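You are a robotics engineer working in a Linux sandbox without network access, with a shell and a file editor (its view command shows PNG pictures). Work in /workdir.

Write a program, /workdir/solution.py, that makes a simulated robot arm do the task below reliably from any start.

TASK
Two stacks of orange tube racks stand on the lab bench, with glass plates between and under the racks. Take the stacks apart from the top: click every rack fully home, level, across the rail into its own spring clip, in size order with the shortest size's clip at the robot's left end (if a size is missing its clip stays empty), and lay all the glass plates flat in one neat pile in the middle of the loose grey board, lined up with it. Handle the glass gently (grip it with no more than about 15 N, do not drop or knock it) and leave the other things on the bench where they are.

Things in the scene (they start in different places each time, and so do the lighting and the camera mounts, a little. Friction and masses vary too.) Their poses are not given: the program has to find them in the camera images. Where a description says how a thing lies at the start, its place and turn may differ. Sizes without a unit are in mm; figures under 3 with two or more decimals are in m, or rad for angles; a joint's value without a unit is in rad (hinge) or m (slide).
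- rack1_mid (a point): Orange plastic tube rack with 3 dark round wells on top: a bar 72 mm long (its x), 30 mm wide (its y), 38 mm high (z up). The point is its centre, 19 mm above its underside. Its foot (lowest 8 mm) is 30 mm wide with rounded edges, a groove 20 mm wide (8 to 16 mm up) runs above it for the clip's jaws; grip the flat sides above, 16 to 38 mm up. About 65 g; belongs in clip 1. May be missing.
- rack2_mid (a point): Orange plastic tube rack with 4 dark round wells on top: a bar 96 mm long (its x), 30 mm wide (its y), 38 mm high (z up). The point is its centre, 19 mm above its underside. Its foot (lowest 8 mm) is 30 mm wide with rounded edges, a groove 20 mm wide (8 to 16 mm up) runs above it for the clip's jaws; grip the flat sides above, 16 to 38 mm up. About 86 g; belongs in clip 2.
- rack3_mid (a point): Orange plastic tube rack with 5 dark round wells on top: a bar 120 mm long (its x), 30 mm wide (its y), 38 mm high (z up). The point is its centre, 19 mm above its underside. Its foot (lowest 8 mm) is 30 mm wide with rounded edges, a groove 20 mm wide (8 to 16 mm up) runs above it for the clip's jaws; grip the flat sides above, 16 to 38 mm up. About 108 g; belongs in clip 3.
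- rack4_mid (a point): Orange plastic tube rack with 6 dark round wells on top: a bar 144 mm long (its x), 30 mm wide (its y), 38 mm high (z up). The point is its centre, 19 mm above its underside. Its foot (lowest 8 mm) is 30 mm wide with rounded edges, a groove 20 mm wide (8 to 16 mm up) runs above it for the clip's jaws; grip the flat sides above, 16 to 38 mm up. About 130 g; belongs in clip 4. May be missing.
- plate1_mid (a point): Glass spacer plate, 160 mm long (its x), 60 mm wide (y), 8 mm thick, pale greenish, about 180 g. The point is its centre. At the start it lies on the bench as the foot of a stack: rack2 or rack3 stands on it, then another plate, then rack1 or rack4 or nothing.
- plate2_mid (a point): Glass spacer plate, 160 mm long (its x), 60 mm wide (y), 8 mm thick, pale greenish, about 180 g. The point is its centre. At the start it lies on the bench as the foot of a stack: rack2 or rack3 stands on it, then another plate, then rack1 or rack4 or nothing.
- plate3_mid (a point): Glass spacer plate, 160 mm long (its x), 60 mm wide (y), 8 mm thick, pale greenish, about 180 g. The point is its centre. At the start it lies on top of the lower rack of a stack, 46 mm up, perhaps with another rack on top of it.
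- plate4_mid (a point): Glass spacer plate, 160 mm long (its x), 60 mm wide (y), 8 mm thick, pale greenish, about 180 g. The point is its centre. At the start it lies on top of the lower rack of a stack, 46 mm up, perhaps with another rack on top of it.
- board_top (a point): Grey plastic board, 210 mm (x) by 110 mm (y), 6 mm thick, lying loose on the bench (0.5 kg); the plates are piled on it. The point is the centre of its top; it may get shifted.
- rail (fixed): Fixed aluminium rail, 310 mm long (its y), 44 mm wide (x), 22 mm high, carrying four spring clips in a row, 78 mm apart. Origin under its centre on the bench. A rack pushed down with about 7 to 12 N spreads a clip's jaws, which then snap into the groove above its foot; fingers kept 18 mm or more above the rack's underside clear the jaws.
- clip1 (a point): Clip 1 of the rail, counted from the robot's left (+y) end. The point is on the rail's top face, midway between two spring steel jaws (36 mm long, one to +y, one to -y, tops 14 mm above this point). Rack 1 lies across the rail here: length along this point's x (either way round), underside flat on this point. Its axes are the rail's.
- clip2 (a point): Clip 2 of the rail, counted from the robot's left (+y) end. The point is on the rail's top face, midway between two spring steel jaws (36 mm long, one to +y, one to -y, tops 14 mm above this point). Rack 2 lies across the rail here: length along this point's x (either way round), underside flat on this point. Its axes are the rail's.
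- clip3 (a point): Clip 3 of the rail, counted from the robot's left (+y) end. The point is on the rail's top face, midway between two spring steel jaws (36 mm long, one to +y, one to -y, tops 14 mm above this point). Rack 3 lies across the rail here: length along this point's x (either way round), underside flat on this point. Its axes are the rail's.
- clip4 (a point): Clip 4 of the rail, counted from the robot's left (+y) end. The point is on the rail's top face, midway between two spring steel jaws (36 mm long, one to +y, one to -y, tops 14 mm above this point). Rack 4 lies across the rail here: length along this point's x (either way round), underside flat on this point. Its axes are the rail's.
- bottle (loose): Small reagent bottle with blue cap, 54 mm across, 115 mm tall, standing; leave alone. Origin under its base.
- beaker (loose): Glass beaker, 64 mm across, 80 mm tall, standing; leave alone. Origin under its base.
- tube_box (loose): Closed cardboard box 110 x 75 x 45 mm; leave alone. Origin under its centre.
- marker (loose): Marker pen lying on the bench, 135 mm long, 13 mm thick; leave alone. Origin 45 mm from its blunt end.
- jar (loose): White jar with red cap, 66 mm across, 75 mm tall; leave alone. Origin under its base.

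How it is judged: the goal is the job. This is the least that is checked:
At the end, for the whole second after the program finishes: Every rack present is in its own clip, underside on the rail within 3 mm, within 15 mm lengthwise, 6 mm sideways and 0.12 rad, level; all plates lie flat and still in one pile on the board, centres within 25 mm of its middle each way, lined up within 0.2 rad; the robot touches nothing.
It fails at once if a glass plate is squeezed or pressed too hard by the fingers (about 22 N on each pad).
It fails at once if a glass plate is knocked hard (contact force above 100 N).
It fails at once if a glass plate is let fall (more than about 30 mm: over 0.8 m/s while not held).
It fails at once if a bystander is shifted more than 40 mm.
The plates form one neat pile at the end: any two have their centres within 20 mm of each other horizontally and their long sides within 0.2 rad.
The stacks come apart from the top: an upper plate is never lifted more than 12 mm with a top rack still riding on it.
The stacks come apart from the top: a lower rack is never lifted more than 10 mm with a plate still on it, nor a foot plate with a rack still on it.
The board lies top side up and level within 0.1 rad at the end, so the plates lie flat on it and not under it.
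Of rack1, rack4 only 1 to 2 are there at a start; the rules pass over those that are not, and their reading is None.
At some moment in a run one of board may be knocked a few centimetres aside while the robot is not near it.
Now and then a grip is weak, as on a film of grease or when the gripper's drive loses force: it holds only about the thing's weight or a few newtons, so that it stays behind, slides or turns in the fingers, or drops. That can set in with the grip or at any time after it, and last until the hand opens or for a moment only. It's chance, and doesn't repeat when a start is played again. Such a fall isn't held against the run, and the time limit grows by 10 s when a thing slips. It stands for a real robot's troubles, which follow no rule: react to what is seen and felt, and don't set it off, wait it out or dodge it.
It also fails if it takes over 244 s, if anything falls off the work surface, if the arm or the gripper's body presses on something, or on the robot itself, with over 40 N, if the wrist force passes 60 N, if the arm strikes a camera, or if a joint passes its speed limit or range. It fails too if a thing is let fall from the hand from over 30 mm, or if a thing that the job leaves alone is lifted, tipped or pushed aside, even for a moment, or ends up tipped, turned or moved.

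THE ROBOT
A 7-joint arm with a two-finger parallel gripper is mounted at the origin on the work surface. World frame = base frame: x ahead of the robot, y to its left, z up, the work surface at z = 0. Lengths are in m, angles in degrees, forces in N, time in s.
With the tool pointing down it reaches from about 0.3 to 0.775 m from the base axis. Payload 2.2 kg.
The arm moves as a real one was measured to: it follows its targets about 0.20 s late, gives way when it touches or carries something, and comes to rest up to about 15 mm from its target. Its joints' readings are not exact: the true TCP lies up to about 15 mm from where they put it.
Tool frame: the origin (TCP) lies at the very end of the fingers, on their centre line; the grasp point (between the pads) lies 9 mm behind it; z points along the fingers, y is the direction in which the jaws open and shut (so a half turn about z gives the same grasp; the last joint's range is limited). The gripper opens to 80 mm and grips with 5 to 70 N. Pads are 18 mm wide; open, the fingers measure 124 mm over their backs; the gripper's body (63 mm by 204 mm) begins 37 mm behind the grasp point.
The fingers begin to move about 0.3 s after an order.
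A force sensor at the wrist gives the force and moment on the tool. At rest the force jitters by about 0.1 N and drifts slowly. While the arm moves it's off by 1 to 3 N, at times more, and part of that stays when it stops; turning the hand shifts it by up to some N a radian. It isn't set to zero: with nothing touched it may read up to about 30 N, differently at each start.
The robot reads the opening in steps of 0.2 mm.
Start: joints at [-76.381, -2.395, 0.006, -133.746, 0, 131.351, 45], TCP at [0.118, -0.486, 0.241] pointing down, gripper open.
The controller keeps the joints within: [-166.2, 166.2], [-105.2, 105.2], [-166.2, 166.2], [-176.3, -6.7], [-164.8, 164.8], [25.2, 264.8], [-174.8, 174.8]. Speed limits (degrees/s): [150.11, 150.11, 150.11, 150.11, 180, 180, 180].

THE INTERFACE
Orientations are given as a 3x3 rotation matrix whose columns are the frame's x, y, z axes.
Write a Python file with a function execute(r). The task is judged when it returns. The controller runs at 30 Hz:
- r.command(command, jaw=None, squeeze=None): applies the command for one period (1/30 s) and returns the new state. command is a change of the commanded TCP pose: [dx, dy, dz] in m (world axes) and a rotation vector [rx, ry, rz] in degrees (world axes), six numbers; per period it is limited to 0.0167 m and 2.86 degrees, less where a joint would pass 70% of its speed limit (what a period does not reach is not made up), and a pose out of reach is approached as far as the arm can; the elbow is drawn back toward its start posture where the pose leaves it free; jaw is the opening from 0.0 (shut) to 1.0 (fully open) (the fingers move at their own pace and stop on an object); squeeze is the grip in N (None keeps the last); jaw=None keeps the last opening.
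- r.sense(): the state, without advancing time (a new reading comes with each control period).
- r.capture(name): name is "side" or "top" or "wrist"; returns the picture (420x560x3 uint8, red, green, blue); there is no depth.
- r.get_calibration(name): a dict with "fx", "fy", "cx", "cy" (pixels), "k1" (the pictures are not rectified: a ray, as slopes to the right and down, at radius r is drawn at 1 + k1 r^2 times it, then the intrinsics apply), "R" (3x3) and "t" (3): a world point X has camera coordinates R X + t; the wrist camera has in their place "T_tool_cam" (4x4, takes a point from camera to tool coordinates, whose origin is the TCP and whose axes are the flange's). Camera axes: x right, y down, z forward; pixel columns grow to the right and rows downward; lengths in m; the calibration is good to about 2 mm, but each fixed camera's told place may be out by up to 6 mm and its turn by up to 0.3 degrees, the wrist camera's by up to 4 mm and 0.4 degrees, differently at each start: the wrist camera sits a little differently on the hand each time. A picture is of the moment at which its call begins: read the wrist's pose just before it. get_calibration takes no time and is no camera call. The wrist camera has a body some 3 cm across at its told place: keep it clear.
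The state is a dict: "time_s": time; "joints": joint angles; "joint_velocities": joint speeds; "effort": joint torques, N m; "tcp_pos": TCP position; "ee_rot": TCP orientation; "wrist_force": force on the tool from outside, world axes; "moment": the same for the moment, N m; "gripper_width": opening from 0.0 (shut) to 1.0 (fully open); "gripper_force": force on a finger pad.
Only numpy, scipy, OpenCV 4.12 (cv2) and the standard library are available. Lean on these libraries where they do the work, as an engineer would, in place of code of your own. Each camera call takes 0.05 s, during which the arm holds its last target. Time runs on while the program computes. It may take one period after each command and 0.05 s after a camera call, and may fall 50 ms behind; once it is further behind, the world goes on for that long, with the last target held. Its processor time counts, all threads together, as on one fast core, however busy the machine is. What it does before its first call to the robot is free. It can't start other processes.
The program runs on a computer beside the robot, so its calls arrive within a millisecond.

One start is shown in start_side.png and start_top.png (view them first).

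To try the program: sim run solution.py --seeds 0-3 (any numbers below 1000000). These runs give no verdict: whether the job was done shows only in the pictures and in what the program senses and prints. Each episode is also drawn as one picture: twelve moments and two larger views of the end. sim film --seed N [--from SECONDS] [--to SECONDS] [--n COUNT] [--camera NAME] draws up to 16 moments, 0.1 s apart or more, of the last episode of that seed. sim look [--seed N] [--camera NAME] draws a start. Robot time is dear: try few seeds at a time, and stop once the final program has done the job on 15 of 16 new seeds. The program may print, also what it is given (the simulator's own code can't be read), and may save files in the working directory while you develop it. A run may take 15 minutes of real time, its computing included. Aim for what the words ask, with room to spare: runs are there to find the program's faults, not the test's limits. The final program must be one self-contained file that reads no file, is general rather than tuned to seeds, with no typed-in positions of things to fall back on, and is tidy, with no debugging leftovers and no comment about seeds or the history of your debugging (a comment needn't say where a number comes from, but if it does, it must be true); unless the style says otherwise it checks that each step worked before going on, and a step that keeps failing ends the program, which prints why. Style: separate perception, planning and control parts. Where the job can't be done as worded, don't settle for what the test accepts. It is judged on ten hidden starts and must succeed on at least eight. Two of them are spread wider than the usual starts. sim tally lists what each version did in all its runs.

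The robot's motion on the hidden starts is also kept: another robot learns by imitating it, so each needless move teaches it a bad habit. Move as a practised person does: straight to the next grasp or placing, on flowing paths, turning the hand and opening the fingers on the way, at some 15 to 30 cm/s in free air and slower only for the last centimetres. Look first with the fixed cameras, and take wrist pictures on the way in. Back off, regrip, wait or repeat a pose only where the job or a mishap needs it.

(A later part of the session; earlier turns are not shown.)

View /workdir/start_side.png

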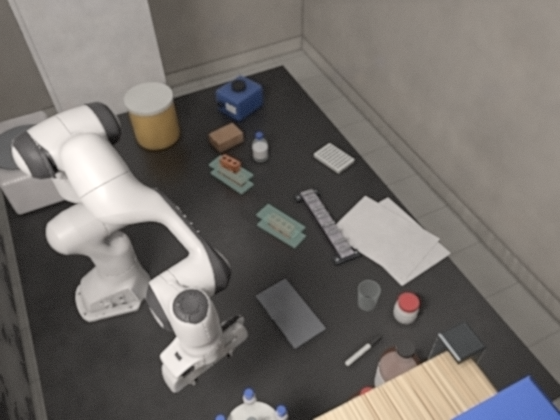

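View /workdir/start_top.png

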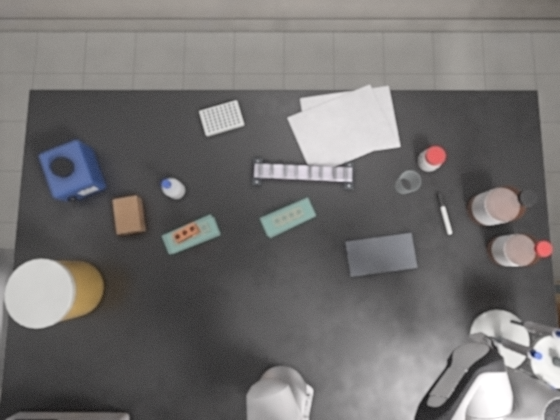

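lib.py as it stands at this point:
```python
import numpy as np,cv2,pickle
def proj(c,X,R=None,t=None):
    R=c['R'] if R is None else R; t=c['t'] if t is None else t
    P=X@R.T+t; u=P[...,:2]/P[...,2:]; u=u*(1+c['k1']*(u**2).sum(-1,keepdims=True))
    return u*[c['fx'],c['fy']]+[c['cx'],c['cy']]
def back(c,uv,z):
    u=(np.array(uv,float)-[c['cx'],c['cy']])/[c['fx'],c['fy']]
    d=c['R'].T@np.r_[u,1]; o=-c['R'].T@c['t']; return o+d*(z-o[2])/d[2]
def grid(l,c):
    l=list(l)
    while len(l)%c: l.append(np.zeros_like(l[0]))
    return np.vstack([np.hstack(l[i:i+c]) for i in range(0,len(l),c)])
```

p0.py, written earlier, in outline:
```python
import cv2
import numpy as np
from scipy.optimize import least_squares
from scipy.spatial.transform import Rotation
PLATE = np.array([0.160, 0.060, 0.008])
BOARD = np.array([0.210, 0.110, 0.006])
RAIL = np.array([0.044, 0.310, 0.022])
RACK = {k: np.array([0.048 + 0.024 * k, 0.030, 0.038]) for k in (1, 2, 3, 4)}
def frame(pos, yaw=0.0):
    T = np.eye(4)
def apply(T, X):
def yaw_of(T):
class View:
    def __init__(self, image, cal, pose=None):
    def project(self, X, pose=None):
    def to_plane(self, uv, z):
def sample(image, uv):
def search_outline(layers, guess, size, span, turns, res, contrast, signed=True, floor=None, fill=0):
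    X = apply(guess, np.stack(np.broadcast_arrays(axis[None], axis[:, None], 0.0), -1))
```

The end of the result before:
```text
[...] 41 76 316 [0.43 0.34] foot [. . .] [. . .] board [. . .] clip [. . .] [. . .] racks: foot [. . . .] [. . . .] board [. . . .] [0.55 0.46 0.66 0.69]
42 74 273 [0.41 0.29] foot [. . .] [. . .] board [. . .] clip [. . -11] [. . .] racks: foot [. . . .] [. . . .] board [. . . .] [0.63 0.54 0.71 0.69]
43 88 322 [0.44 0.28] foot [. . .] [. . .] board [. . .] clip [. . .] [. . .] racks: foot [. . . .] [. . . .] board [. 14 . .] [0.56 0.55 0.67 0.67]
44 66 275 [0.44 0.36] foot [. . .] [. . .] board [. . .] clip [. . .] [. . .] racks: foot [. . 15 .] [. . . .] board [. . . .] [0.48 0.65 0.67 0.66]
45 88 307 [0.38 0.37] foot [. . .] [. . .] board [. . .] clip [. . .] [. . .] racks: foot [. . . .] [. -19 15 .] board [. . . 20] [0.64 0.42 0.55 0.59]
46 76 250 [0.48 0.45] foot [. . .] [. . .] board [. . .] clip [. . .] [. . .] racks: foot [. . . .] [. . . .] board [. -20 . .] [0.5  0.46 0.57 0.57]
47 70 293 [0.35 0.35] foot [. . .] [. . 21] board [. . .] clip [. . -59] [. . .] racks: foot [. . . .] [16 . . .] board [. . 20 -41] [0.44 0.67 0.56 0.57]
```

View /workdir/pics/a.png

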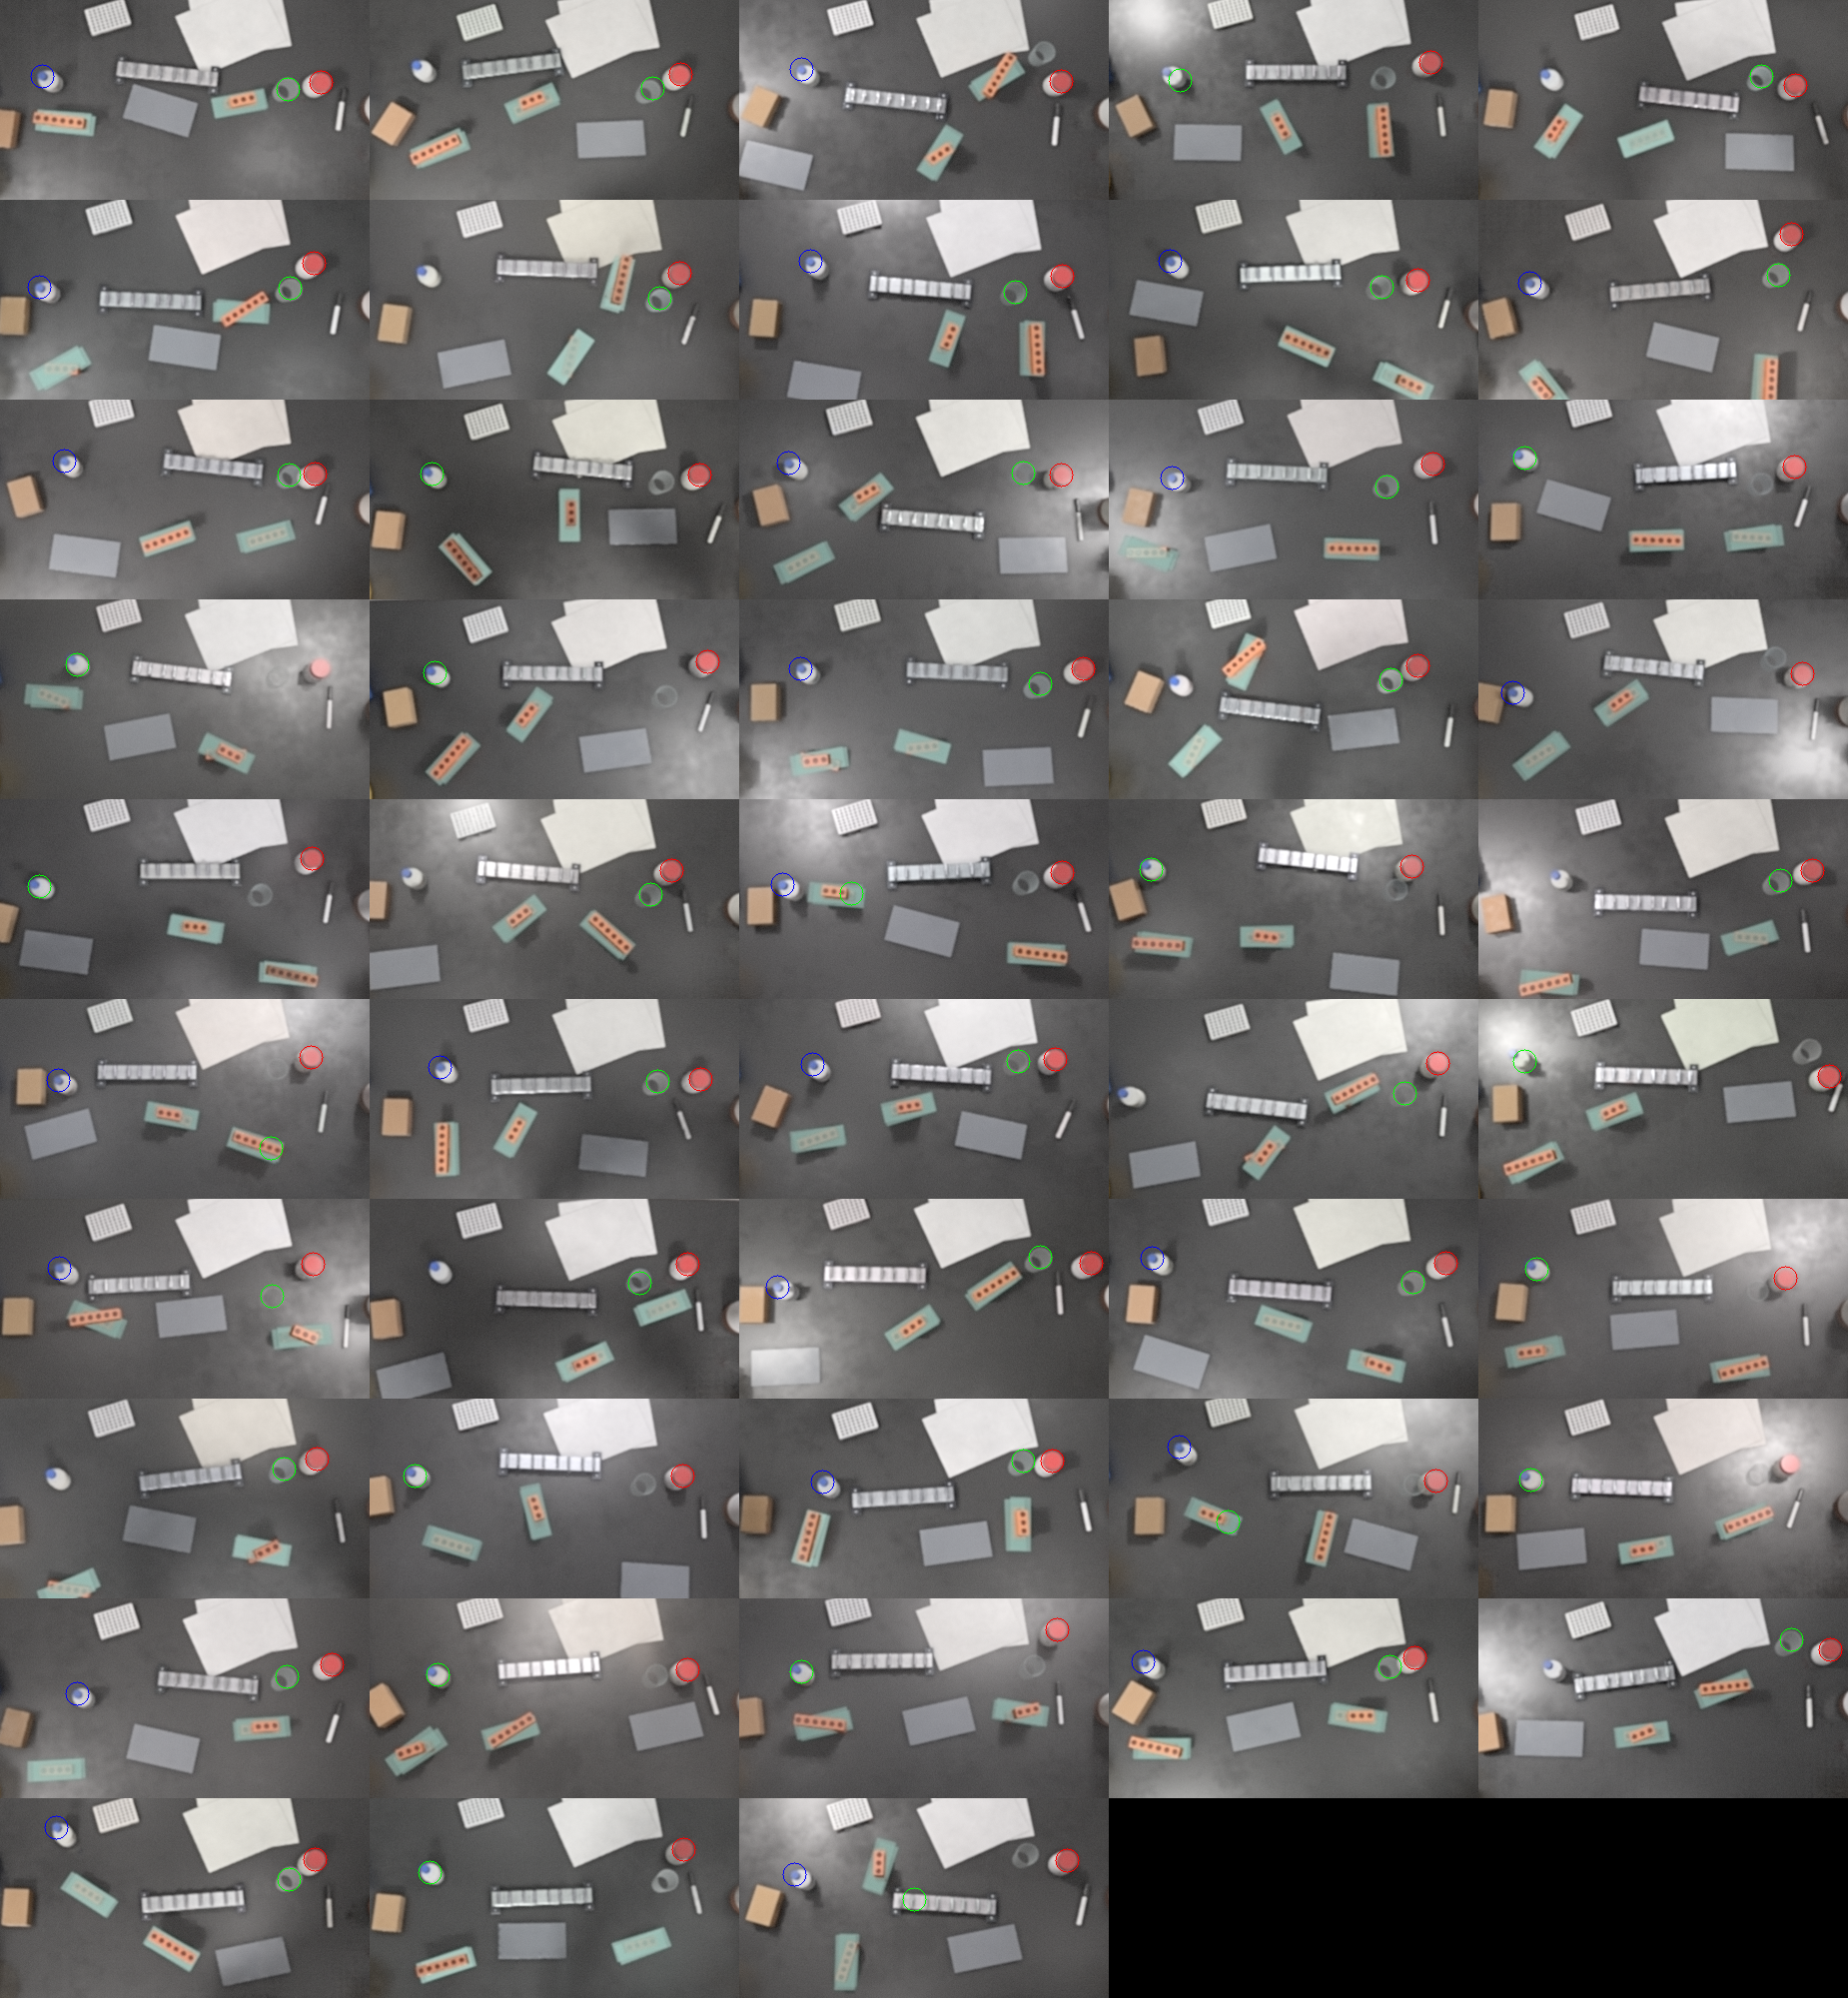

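```bash
cd /workdir; cat > ex2.py <<'E'
import numpy as np, pickle
from scipy.spatial.transform import Rotation as Ro
def execute(r):
    rail,board,pl=pickle.load(open('/workdir/data/coarse.pkl','rb'))[3]
    s=r.sense(); P=s['tcp_pos'].copy(); R=Ro.from_matrix(s['ee_rot']); log=[]; pics=[]
    ref=np.r_[P,np.arctan2(s['ee_rot'][1,0],s['ee_rot'][0,0])]
    hist=[(s['time_s'],P.copy(),R)]; d=np.zeros(6)
    rot=lambda y:Ro.from_euler('z',y)*Ro.from_euler('x',np.pi)
    def go(p,yaw,T,hold=.4,jaw=None,shots=(.8,)):
        nonlocal P,R,ref,s,d
        r0=ref.copy(); n=int(T*30)
        for i in range(1,n+1+int(hold*30)):
            u=min(1,i/n); u=u**3*(10-15*u+6*u*u); ref=r0+u*(np.r_[p,yaw]-r0)
            pn=ref[:3]+d[:3]; Rn=Ro.from_rotvec(d[3:])*rot(ref[3])
            s=r.command(np.r_[pn-P,(Rn*R.inv()).as_rotvec(degrees=True)],jaw=jaw); P=pn;R=Rn
            hist.append((s['time_s'],ref[:3].copy(),rot(ref[3])))
            h=min(hist[-20:],key=lambda h:abs(h[0]-s['time_s']+.2))
            e=np.r_[h[1]-s['tcp_pos'],(h[2]*Ro.from_matrix(s['ee_rot']).inv()).as_rotvec()]
            d+=e*2.2/30
            log.append((ref.copy(),P.copy(),R.as_matrix(),s,e))
            if i in [int(k*n) for k in shots]:
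                s=r.sense(); pics.append((s,r.capture('wrist')))
        s=r.sense(); pics.append((s,r.capture('wrist')))
        print(np.round((s['tcp_pos']-ref[:3])*1e3,1),np.degrees(e[3:]).round(2))
    yw=lambda T:np.arctan2(T[1,0],T[0,0])
    near=lambda y,c:c+(y-c+np.pi/2)%np.pi-np.pi/2
    pl=sorted(pl,key=lambda p:p[0][1,3])
    for U,F,k,T in pl:
        go(np.r_[T[:2,3],.19],near(yw(T),0),2.2); go(np.r_[T[:2,3],.13],near(yw(T),0),.8,shots=())
    go(np.r_[T[:2,3],.15],near(yw(T),2.5),2.5)
    go(np.r_[board[:2,3],.14],near(yw(board),1.5),2); go(np.r_[board[:2,3],.06],near(yw(board),1.5),.8,shots=())
    go(np.r_[board[:2,3],.14],near(yw(board),1.5),.8,shots=())
    for y in (.117,-.039,-.117):
        c=(rail@[0,y,0,1])[:2]
        go(np.r_[c,.16],yw(rail),1.7); go(np.r_[c,.08],yw(rail),.8,shots=())
    go(np.r_[c,.16],-1.5,1.7)
    pickle.dump((log,pics,{n:r.get_calibration(n) for n in('top','side','wrist')}),open('/workdir/data/ex2.pkl','wb'))
E
sim run ex2.py --seeds 3-3;  python3 - <<'E'
from lib import *
log,pics,cal=pickle.load(open('data/ex2.pkl','rb'))
cv2.imwrite('pics/a.png',cv2.resize(grid([p[1][:,:,::-1] for p in pics],5),None,fx=.7,fy=.7,interpolation=cv2.INTER_AREA))
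np.set_printoptions(suppress=True,linewidth=200)
for i,l in enumerate(log[:230]):
    if i%4==0: print(i,(l[0][:3]*1e3).round(),(l[4][:3]*1e3).round(1),np.degrees(l[4][3:]).round(1))
E
```

View /workdir/pics/a.png

```text
seed 3: ran (29.75 s)
  peaks (forces smoothed over 0.04 s; joint_speed as a share of its limit): {'wrist_N': 1.18, 'joint_speed': 0.62}
  printed:
    [ 3.2 -3.2 -3. ] [-0.1   0.41 -0.3 ]
    [ 1.2 -1.3 -2.4] [-0.21 -0.26 -0.69]
    [-4.1 -1.6  0.8] [0.19 0.19 0.03]
    [ 2.2  1.1 -3.5] [-0.49 -0.47  0.22]
    [-2.2 -0.3  0.9] [ 0.05 -0.36  1.61]
    [ 3.2 -1.  -2. ] [0.08 0.6  0.52]
    [ 1.2  1.  -3.3] [-0.08 -0.61  0.47]
    [-1.5 -0.8  3.7] [ 0.77  0.56 -0.13]
    [ 4.9  2.4 -4. ] [-0.22 -0.53  0.56]
    [-1.3 -0.2 -3.5] [-0.28  0.19  0.01]
    [-2.8  2.4 -1.3] [ 0.06 -0.21 -0.13]
    [-2.1  0.1 -1.7] [-0.35 -0.21 -0.02]
    [-1.1  0.6  0.1] [ 0.23 -0.16 -0.04]
    [-0.7 -0.7 -2.9] [-0.2  -0.44 -0.15]
    [-0.4  0.7 -1.1] [-0.01 -0.04  0.81]
seed 3 drawn, picture: /workdir/pics/film_51_3.png
1 run
0 [ 118. -486.  241.] [ 0. -0.  0.] [-0. -0.  0.]
4 [ 119. -485.  241.] [ 0.  0. -0.] [ 0. -0. -0.]
8 [ 125. -481.  240.] [0.1 0.1 0. ] [-0.1 -0.   0. ]
12 [ 137. -474.  238.] [0.2 0.3 0.4] [-0.2 -0.1  0.3]
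16 [ 157. -462.  235.] [-0.6  0.7  1.6] [-0.5 -0.2  0.3]
20 [ 184. -447.  231.] [-2.4  1.2  3.1] [-0.8 -0.4  0.1]
24 [ 218. -427.  227.] [-4.7  1.9  4.1] [-0.8 -0.5 -0.1]
28 [ 255. -405.  221.] [-6.3  1.4  3.8] [-0.6 -0.6 -0.2]
32 [ 295. -382.  215.] [-6.5 -0.1  2.2] [-0.2 -0.6 -0.3]
36 [ 335. -358.  210.] [-4.8 -2.6 -0.3] [ 0.2 -0.5 -0.1]
40 [ 372. -336.  204.] [-0.9 -5.7 -4.4] [ 0.7 -0.2  0.1]
44 [ 406. -317.  200.] [ 4.9 -9.3 -5.9] [0.9 0.1 0.4]
48 [ 433. -301.  196.] [  9.3 -10.7  -6. ] [0.6 0.5 0.8]
52 [ 453. -289.  193.] [14.1 -4.9 -5.3] [0.2 0.7 1.7]
56 [ 465. -282.  191.] [10.2 -2.1 -2.4] [0.  0.7 1.3]
60 [ 471. -278.  190.] [6.3 1.4 0.3] [-0.   0.8  0.6]
64 [ 472. -278.  190.] [2.7 3.2 2.1] [-0.1  0.9  0.4]
68 [ 472. -278.  190.] [-1.3  3.   3.5] [-0.1  0.9  0.1]
72 [ 472. -278.  190.] [-3.2  3.   3.7] [-0.1  0.7 -0.2]
76 [ 472. -278.  190.] [-3.3  3.2  3.1] [-0.1  0.5 -0.3]
80 [ 472. -278.  189.] [-3.1  3.   2.9] [-0.1  0.2 -0.3]
84 [ 472. -278.  181.] [-2.9  2.8  3.2] [-0.   0.1 -0.4]
88 [ 472. -278.  165.] [-2.5  2.7  0.6] [-0.  -0.1 -0.4]
92 [ 472. -278.  147.] [-0.9  1.6 -4.2] [-0.3 -0.6 -0.4]
96 [ 472. -278.  134.] [ 0.4  0.9 -6.5] [-0.5 -0.8 -0.5]
100 [ 472. -278.  130.] [ 1.4  0.5 -4.5] [-0.7 -0.8 -0.7]
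104 [ 472. -278.  130.] [ 1.3  0.4 -0.3] [-0.7 -0.7 -0.7]
108 [ 472. -278.  130.] [0.3 0.9 2.6] [-0.5 -0.5 -0.7]
112 [ 472. -278.  130.] [-0.9  1.3  2.5] [-0.3 -0.3 -0.7]
116 [ 472. -277.  130.] [-2.   1.4  2.3] [-0.  -0.2 -0.6]
120 [ 472. -275.  131.] [-2.2  1.4  2.3] [ 0.1 -0.2 -0.5]
124 [ 472. -267.  132.] [-2.5  1.5  2.9] [ 0.2 -0.2 -0.5]
128 [ 473. -253.  135.] [-3.   1.5  4.2] [ 0.2 -0.3 -0.4]
132 [ 473. -234.  139.] [-3.3  1.7  4.7] [ 0.2 -0.4 -0.4]
136 [ 474. -208.  144.] [-3.6  2.   4.1] [ 0.4 -0.4 -0.4]
140 [ 474. -178.  150.] [-4.3  1.2  2.7] [ 0.5 -0.4 -0.4]
144 [ 475. -145.  157.] [-5.1 -0.6  1.2] [ 0.6 -0.2 -0.4]
148 [ 476. -111.  163.] [-5.2 -2.5  0. ] [ 0.5  0.1 -0.3]
152 [476. -78. 170.] [-4.5 -3.6 -0.7] [ 0.5  0.5 -0.2]
156 [477. -48. 176.] [-2.9 -3.6 -1. ] [ 0.4  0.8 -0.1]
160 [477. -23. 181.] [-0.4 -2.6 -1.1] [0.3 0.8 0. ]
164 [478.  -3. 185.] [ 1.8 -0.9 -1.5] [0.3 0.6 0.1]
168 [478.  10. 188.] [ 3.3  0.2 -2. ] [0.3 0.5 0.2]
172 [478.  18. 189.] [ 4.3  1.9 -1.5] [0.3 0.4 0.1]
176 [478.  21. 190.] [5.2 4.2 0.3] [0.3 0.3 0.2]
180 [478.  21. 190.] [5.8 3.1 1.4] [0.2 0.2 0.1]
184 [478.  21. 190.] [5.8 1.7 1.3] [0.2 0.2 0. ]
188 [478.  21. 190.] [4.9 1.5 0.2] [0.2 0.2 0. ]
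192 [478.  21. 190.] [ 3.4  1.6 -1.6] [0.2 0.2 0. ]
196 [478.  21. 186.] [ 2.7  1.3 -2.5] [0.2 0.2 0. ]
200 [478.  21. 173.] [ 2.9  1.  -2.7] [0.1 0.1 0. ]
204 [478.  21. 155.] [ 4.2  0.2 -4.9] [-0.  -0.5  0.1]
208 [478.  21. 139.] [ 2.8 -1.1 -7.8] [-0.4 -0.7  0.2]
212 [478.  21. 131.] [ 0.9 -2.1 -7.5] [-0.9 -0.8  0.5]
216 [478.  21. 130.] [ 0.  -2.  -3.3] [-1.1 -0.9  0.5]
220 [478.  21. 130.] [-0.4 -1.4  2. ] [-1.  -0.9  0.4]
224 [478.  21. 130.] [-1.4 -1.1  3.8] [-0.7 -0.7  0.3]
228 [478.  21. 130.] [-2.7 -1.2  3.4] [-0.4 -0.3  0.2]
```

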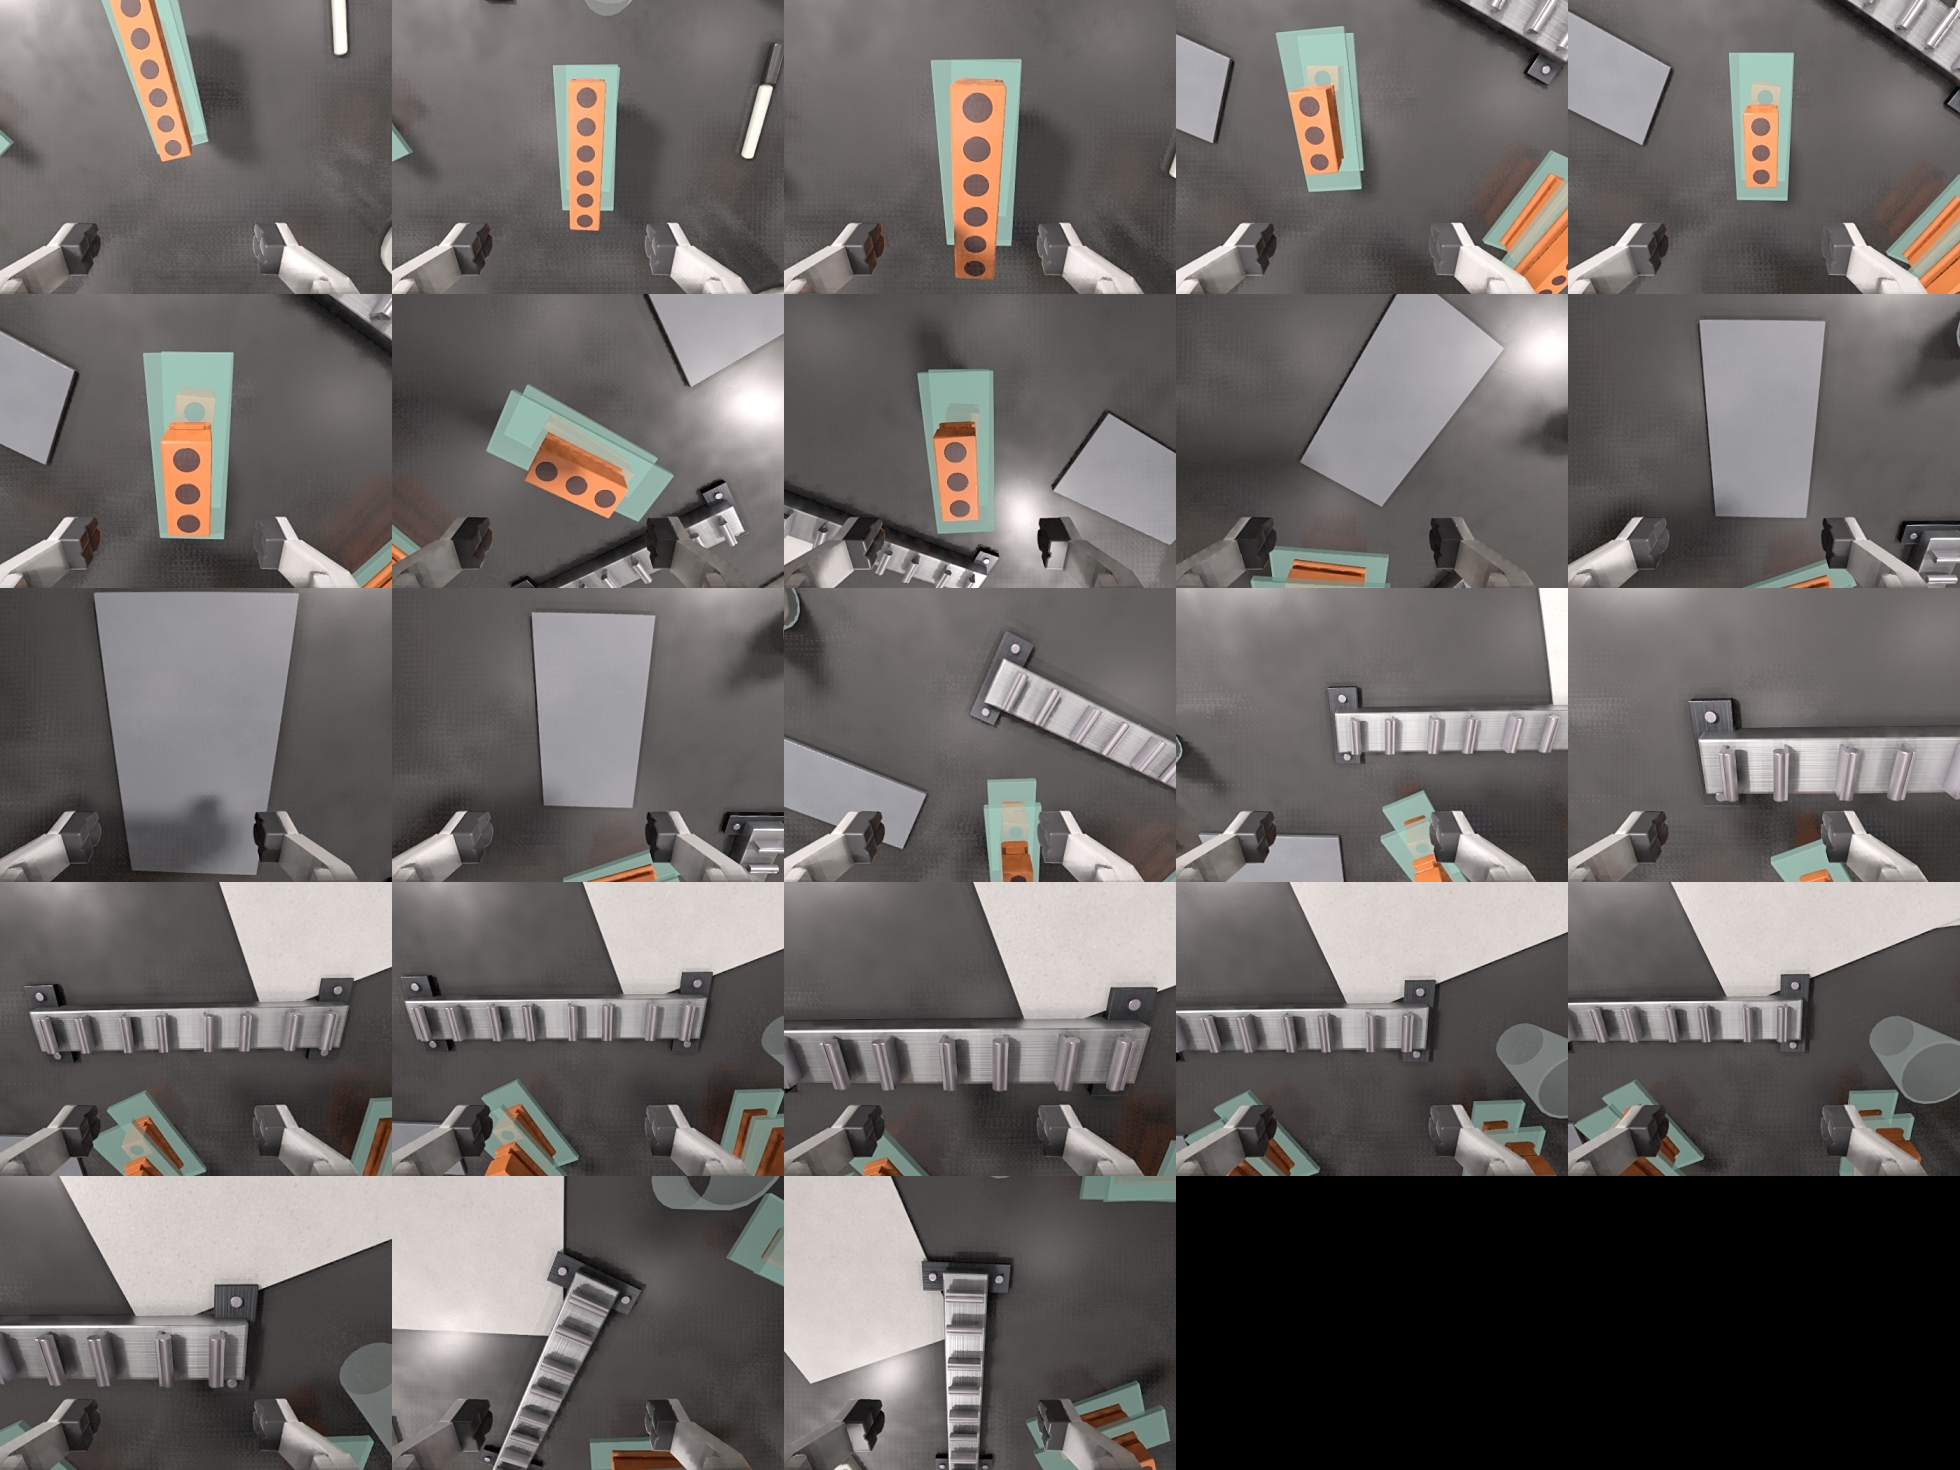

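```bash
cd /workdir; cat >> p0.py <<'E'

DH = [(0, .333, 0), (0, 0, -90), (0, .316, 90), (.0825, 0, 90), (-.0825, .384, -90), (0, 0, 90), (.088, 0, 90)]
LINKS = []
for a, d, al in DH:
    T = np.eye(4); T[:3,:3] = Rotation.from_euler("x", al, degrees=True).as_matrix(); T[:3,3] = T[:3,:3] @ [a, 0, d]; LINKS.append(T)
TOOL = frame((0, 0, .107 + .1124), -np.pi / 4)
def fk(q):
    T = np.eye(4); axes = []; org = []
    for L, a in zip(LINKS, q):
        T = T @ L @ frame((0, 0, 0), a); axes.append(T[:3, 2]); org.append(T[:3, 3])
    T = T @ TOOL; axes = np.array(axes)
    return T, np.vstack([np.cross(axes, T[:3, 3] - np.array(org)).T, axes.T])
E
cat > t2.py <<'E'
from p0 import *
import pickle
np.set_printoptions(suppress=True,linewidth=200)
log,pics,cal=pickle.load(open('data/ex1.pkl','rb'))
log2=[(l[1],l[2],l[3]) for l in pickle.load(open('data/ex2.pkl','rb'))[0]]
for i in (0,200,500):
    s=log[i][2];T,J=fk(np.radians(s['joints']));print(T[:3,3]-s['tcp_pos'],np.abs(T[:3,:3]-s['ee_rot']).max())
def ikall(log):
    q0=np.radians([-76.381,-2.395,.006,-133.746,0,131.351,45]);q=q0.copy();Q=[]
    for P,R,s in log:
        for k in range(4):
            T,J=fk(q);e=np.r_[P-T[:3,3],Rotation.from_matrix(R@T[:3,:3].T).as_rotvec()]
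            Jp=np.linalg.pinv(J);N=np.eye(7)-Jp@J
            q=q+Jp@e+N@(q0-q)*G
        Q.append(q)
    return np.degrees(Q),np.array([l[2]['joints'] for l in log]),np.array([l[2]['joint_velocities'] for l in log]),np.array([l[2]['time_s'] for l in log])
for G in (0,.002,.005,.01,.02,.05,.1):
    Q,q,v,t=ikall(log); print(G,(Q[:-6]-q[6:]).std(0).round(2))
print(q[::30].round(1))
E
python3 t2.py
```

```text
[-0.00000004  0.00000017 -0.0002    ] 1.1241550426088764e-06
[ 0.0000001   0.00000218 -0.00019999] 9.500166852083325e-07
[-0.0000033  -0.00000203 -0.00019996] 1.1512740933916632e-06
0 [18.7   5.18 17.98  1.5  13.6   3.35  9.19]
0.002 [12.76  2.3  12.28  1.3   8.57  1.74  5.92]
0.005 [13.32  2.37 12.79  1.29  8.79  1.75  6.14]
0.01 [13.78  2.42 13.21  1.3   9.1   1.79  6.37]
0.02 [14.02  2.44 13.41  1.3   9.31  1.82  6.51]
0.05 [14.16  2.45 13.54  1.3   9.45  1.83  6.61]
0.1 [14.22  2.46 13.59  1.3   9.48  1.83  6.63]
[[ -76.4   -2.4    0.  -133.8    0.   131.3   45. ]
 [ -70.7   -4.1    6.3 -137.8    0.1  132.3   56.5]
 [ -48.1    2.9   20.7 -133.    -1.2  135.6   97.3]
 [ -38.7    9.1   16.3 -126.7   -3.1  135.6  104.2]
 [ -33.8   10.3   11.4 -126.6   -3.1  136.2  104.2]
 [ -30.2   17.2    7.5 -127.    -3.1  143.   104.2]
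 [ -27.8   17.2    5.8 -127.    -3.1  143.1  103.9]
 [ -20.2   17.2   12.4 -124.7   -4.9  141.9   76.4]
 [ -12.5   20.1   14.8 -117.7   -6.7  137.7   52.9]
 [  -7.8   20.2    9.9 -117.3   -6.   137.6   51.5]
 [  -4.6   28.4    6.3 -117.3   -5.7  144.6   51.3]
 [  -2.6   28.9    4.4 -116.9   -4.4  144.9   50.4]
 [  -1.5   29.8    3.3 -115.2   -3.6  144.9   49.8]
 [  -0.5   29.8    2.6 -115.2   -2.9  144.9   49.5]
 [   0.2   29.8    2.  -115.2   -2.4  144.9   49.5]
 [  -2.6   24.3    5.4 -121.6   -3.2  144.9   20.9]
 [  -7.8    6.6   11.1 -139.4   -3.1  145.   -32.6]
 [  -5.1    6.2    8.4 -139.8   -2.6  145.   -34.1]
 [  -2.4   16.9    5.3 -141.6   -2.5  157.6  -34.1]
 [  -0.8   17.8    3.8 -141.2   -2.5  158.2  -34.1]
 [   9.5   14.6    5.3 -139.4   -2.5  154.3  -23.9]
 [  24.7   12.     9.1 -127.5   -2.5  140.2   -5.3]]
```

```bash
cd /workdir; sed -i 's/.107 + .1124/.107 + .1122/' p0.py; python3 - <<'E'
s=open('t2.py').read()
s=s[:s.index('for G in')].replace("            Jp=np.linalg.pinv(J);N=np.eye(7)-Jp@J\n            q=q+Jp@e+N@(q0-q)*G","            Jp=np.linalg.pinv(J);N=np.eye(7)-Jp@J\n            q=q+Jp@e+(N@(W*(q0-q))*G if k==0 else 0)")
open('t2.py','w').write(s)
exec(s)
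for W in ([0,0,1,0,0,0,0],[0,0,1,0,1,0,0],[0,1,1,1,1,1,0],[0,1,1,1,0,0,0]):
  W=np.array(W)
  for G in (.02,.033,.05,.07,.1):
    Q,q,v,t=ikall(log); print(W,G,(Q[:-6]-q[6:]).std(0).round(2))
E
```

```text
[-0. -0. -0.] 1.1241550426088764e-06
[-0. -0.  0.] 9.500166852083325e-07
[ 0. -0. -0.] 1.1512740933916632e-06
[0 0 1 0 0 0 0] 0.02 [1.13 1.   1.2  1.14 1.05 0.96 0.84]
[0 0 1 0 0 0 0] 0.033 [1.1  0.95 1.03 1.14 0.79 0.94 0.94]
[0 0 1 0 0 0 0] 0.05 [1.9  0.94 1.86 1.13 1.1  0.93 1.15]
[0 0 1 0 0 0 0] 0.07 [2.56 0.93 2.56 1.13 1.3  0.92 1.27]
[0 0 1 0 0 0 0] 0.1 [3.18 0.93 3.21 1.13 1.43 0.92 1.36]
[0 0 1 0 1 0 0] 0.02 [0.58 0.98 0.58 1.14 0.88 0.95 0.93]
[0 0 1 0 1 0 0] 0.033 [1.08 0.95 0.98 1.13 1.06 0.93 1.14]
[0 0 1 0 1 0 0] 0.05 [1.98 0.93 1.94 1.13 1.29 0.92 1.28]
[0 0 1 0 1 0 0] 0.07 [2.66 0.93 2.66 1.13 1.41 0.92 1.36]
[0 0 1 0 1 0 0] 0.1 [3.26 0.93 3.31 1.13 1.48 0.92 1.41]
[0 1 1 1 1 1 0] 0.02 [0.57 0.98 0.52 1.14 0.95 0.94 1.02]
[0 1 1 1 1 1 0] 0.033 [1.18 0.95 1.1  1.13 1.16 0.93 1.21]
[0 1 1 1 1 1 0] 0.05 [2.07 0.93 2.04 1.13 1.35 0.92 1.32]
[0 1 1 1 1 1 0] 0.07 [2.73 0.93 2.74 1.13 1.44 0.92 1.38]
[0 1 1 1 1 1 0] 0.1 [3.31 0.93 3.36 1.13 1.5  0.92 1.43]
[0 1 1 1 0 0 0] 0.02 [0.72 0.99 0.77 1.14 0.89 0.95 0.87]
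[0 1 1 1 0 0 0] 0.033 [1.07 0.95 0.98 1.13 0.95 0.93 1.07]
[0 1 1 1 0 0 0] 0.05 [1.95 0.93 1.91 1.13 1.22 0.92 1.23]
[0 1 1 1 0 0 0] 0.07 [2.63 0.93 2.63 1.13 1.37 0.92 1.33]
[0 1 1 1 0 0 0] 0.1 [3.23 0.93 3.28 1.13 1.47 0.92 1.4 ]
```

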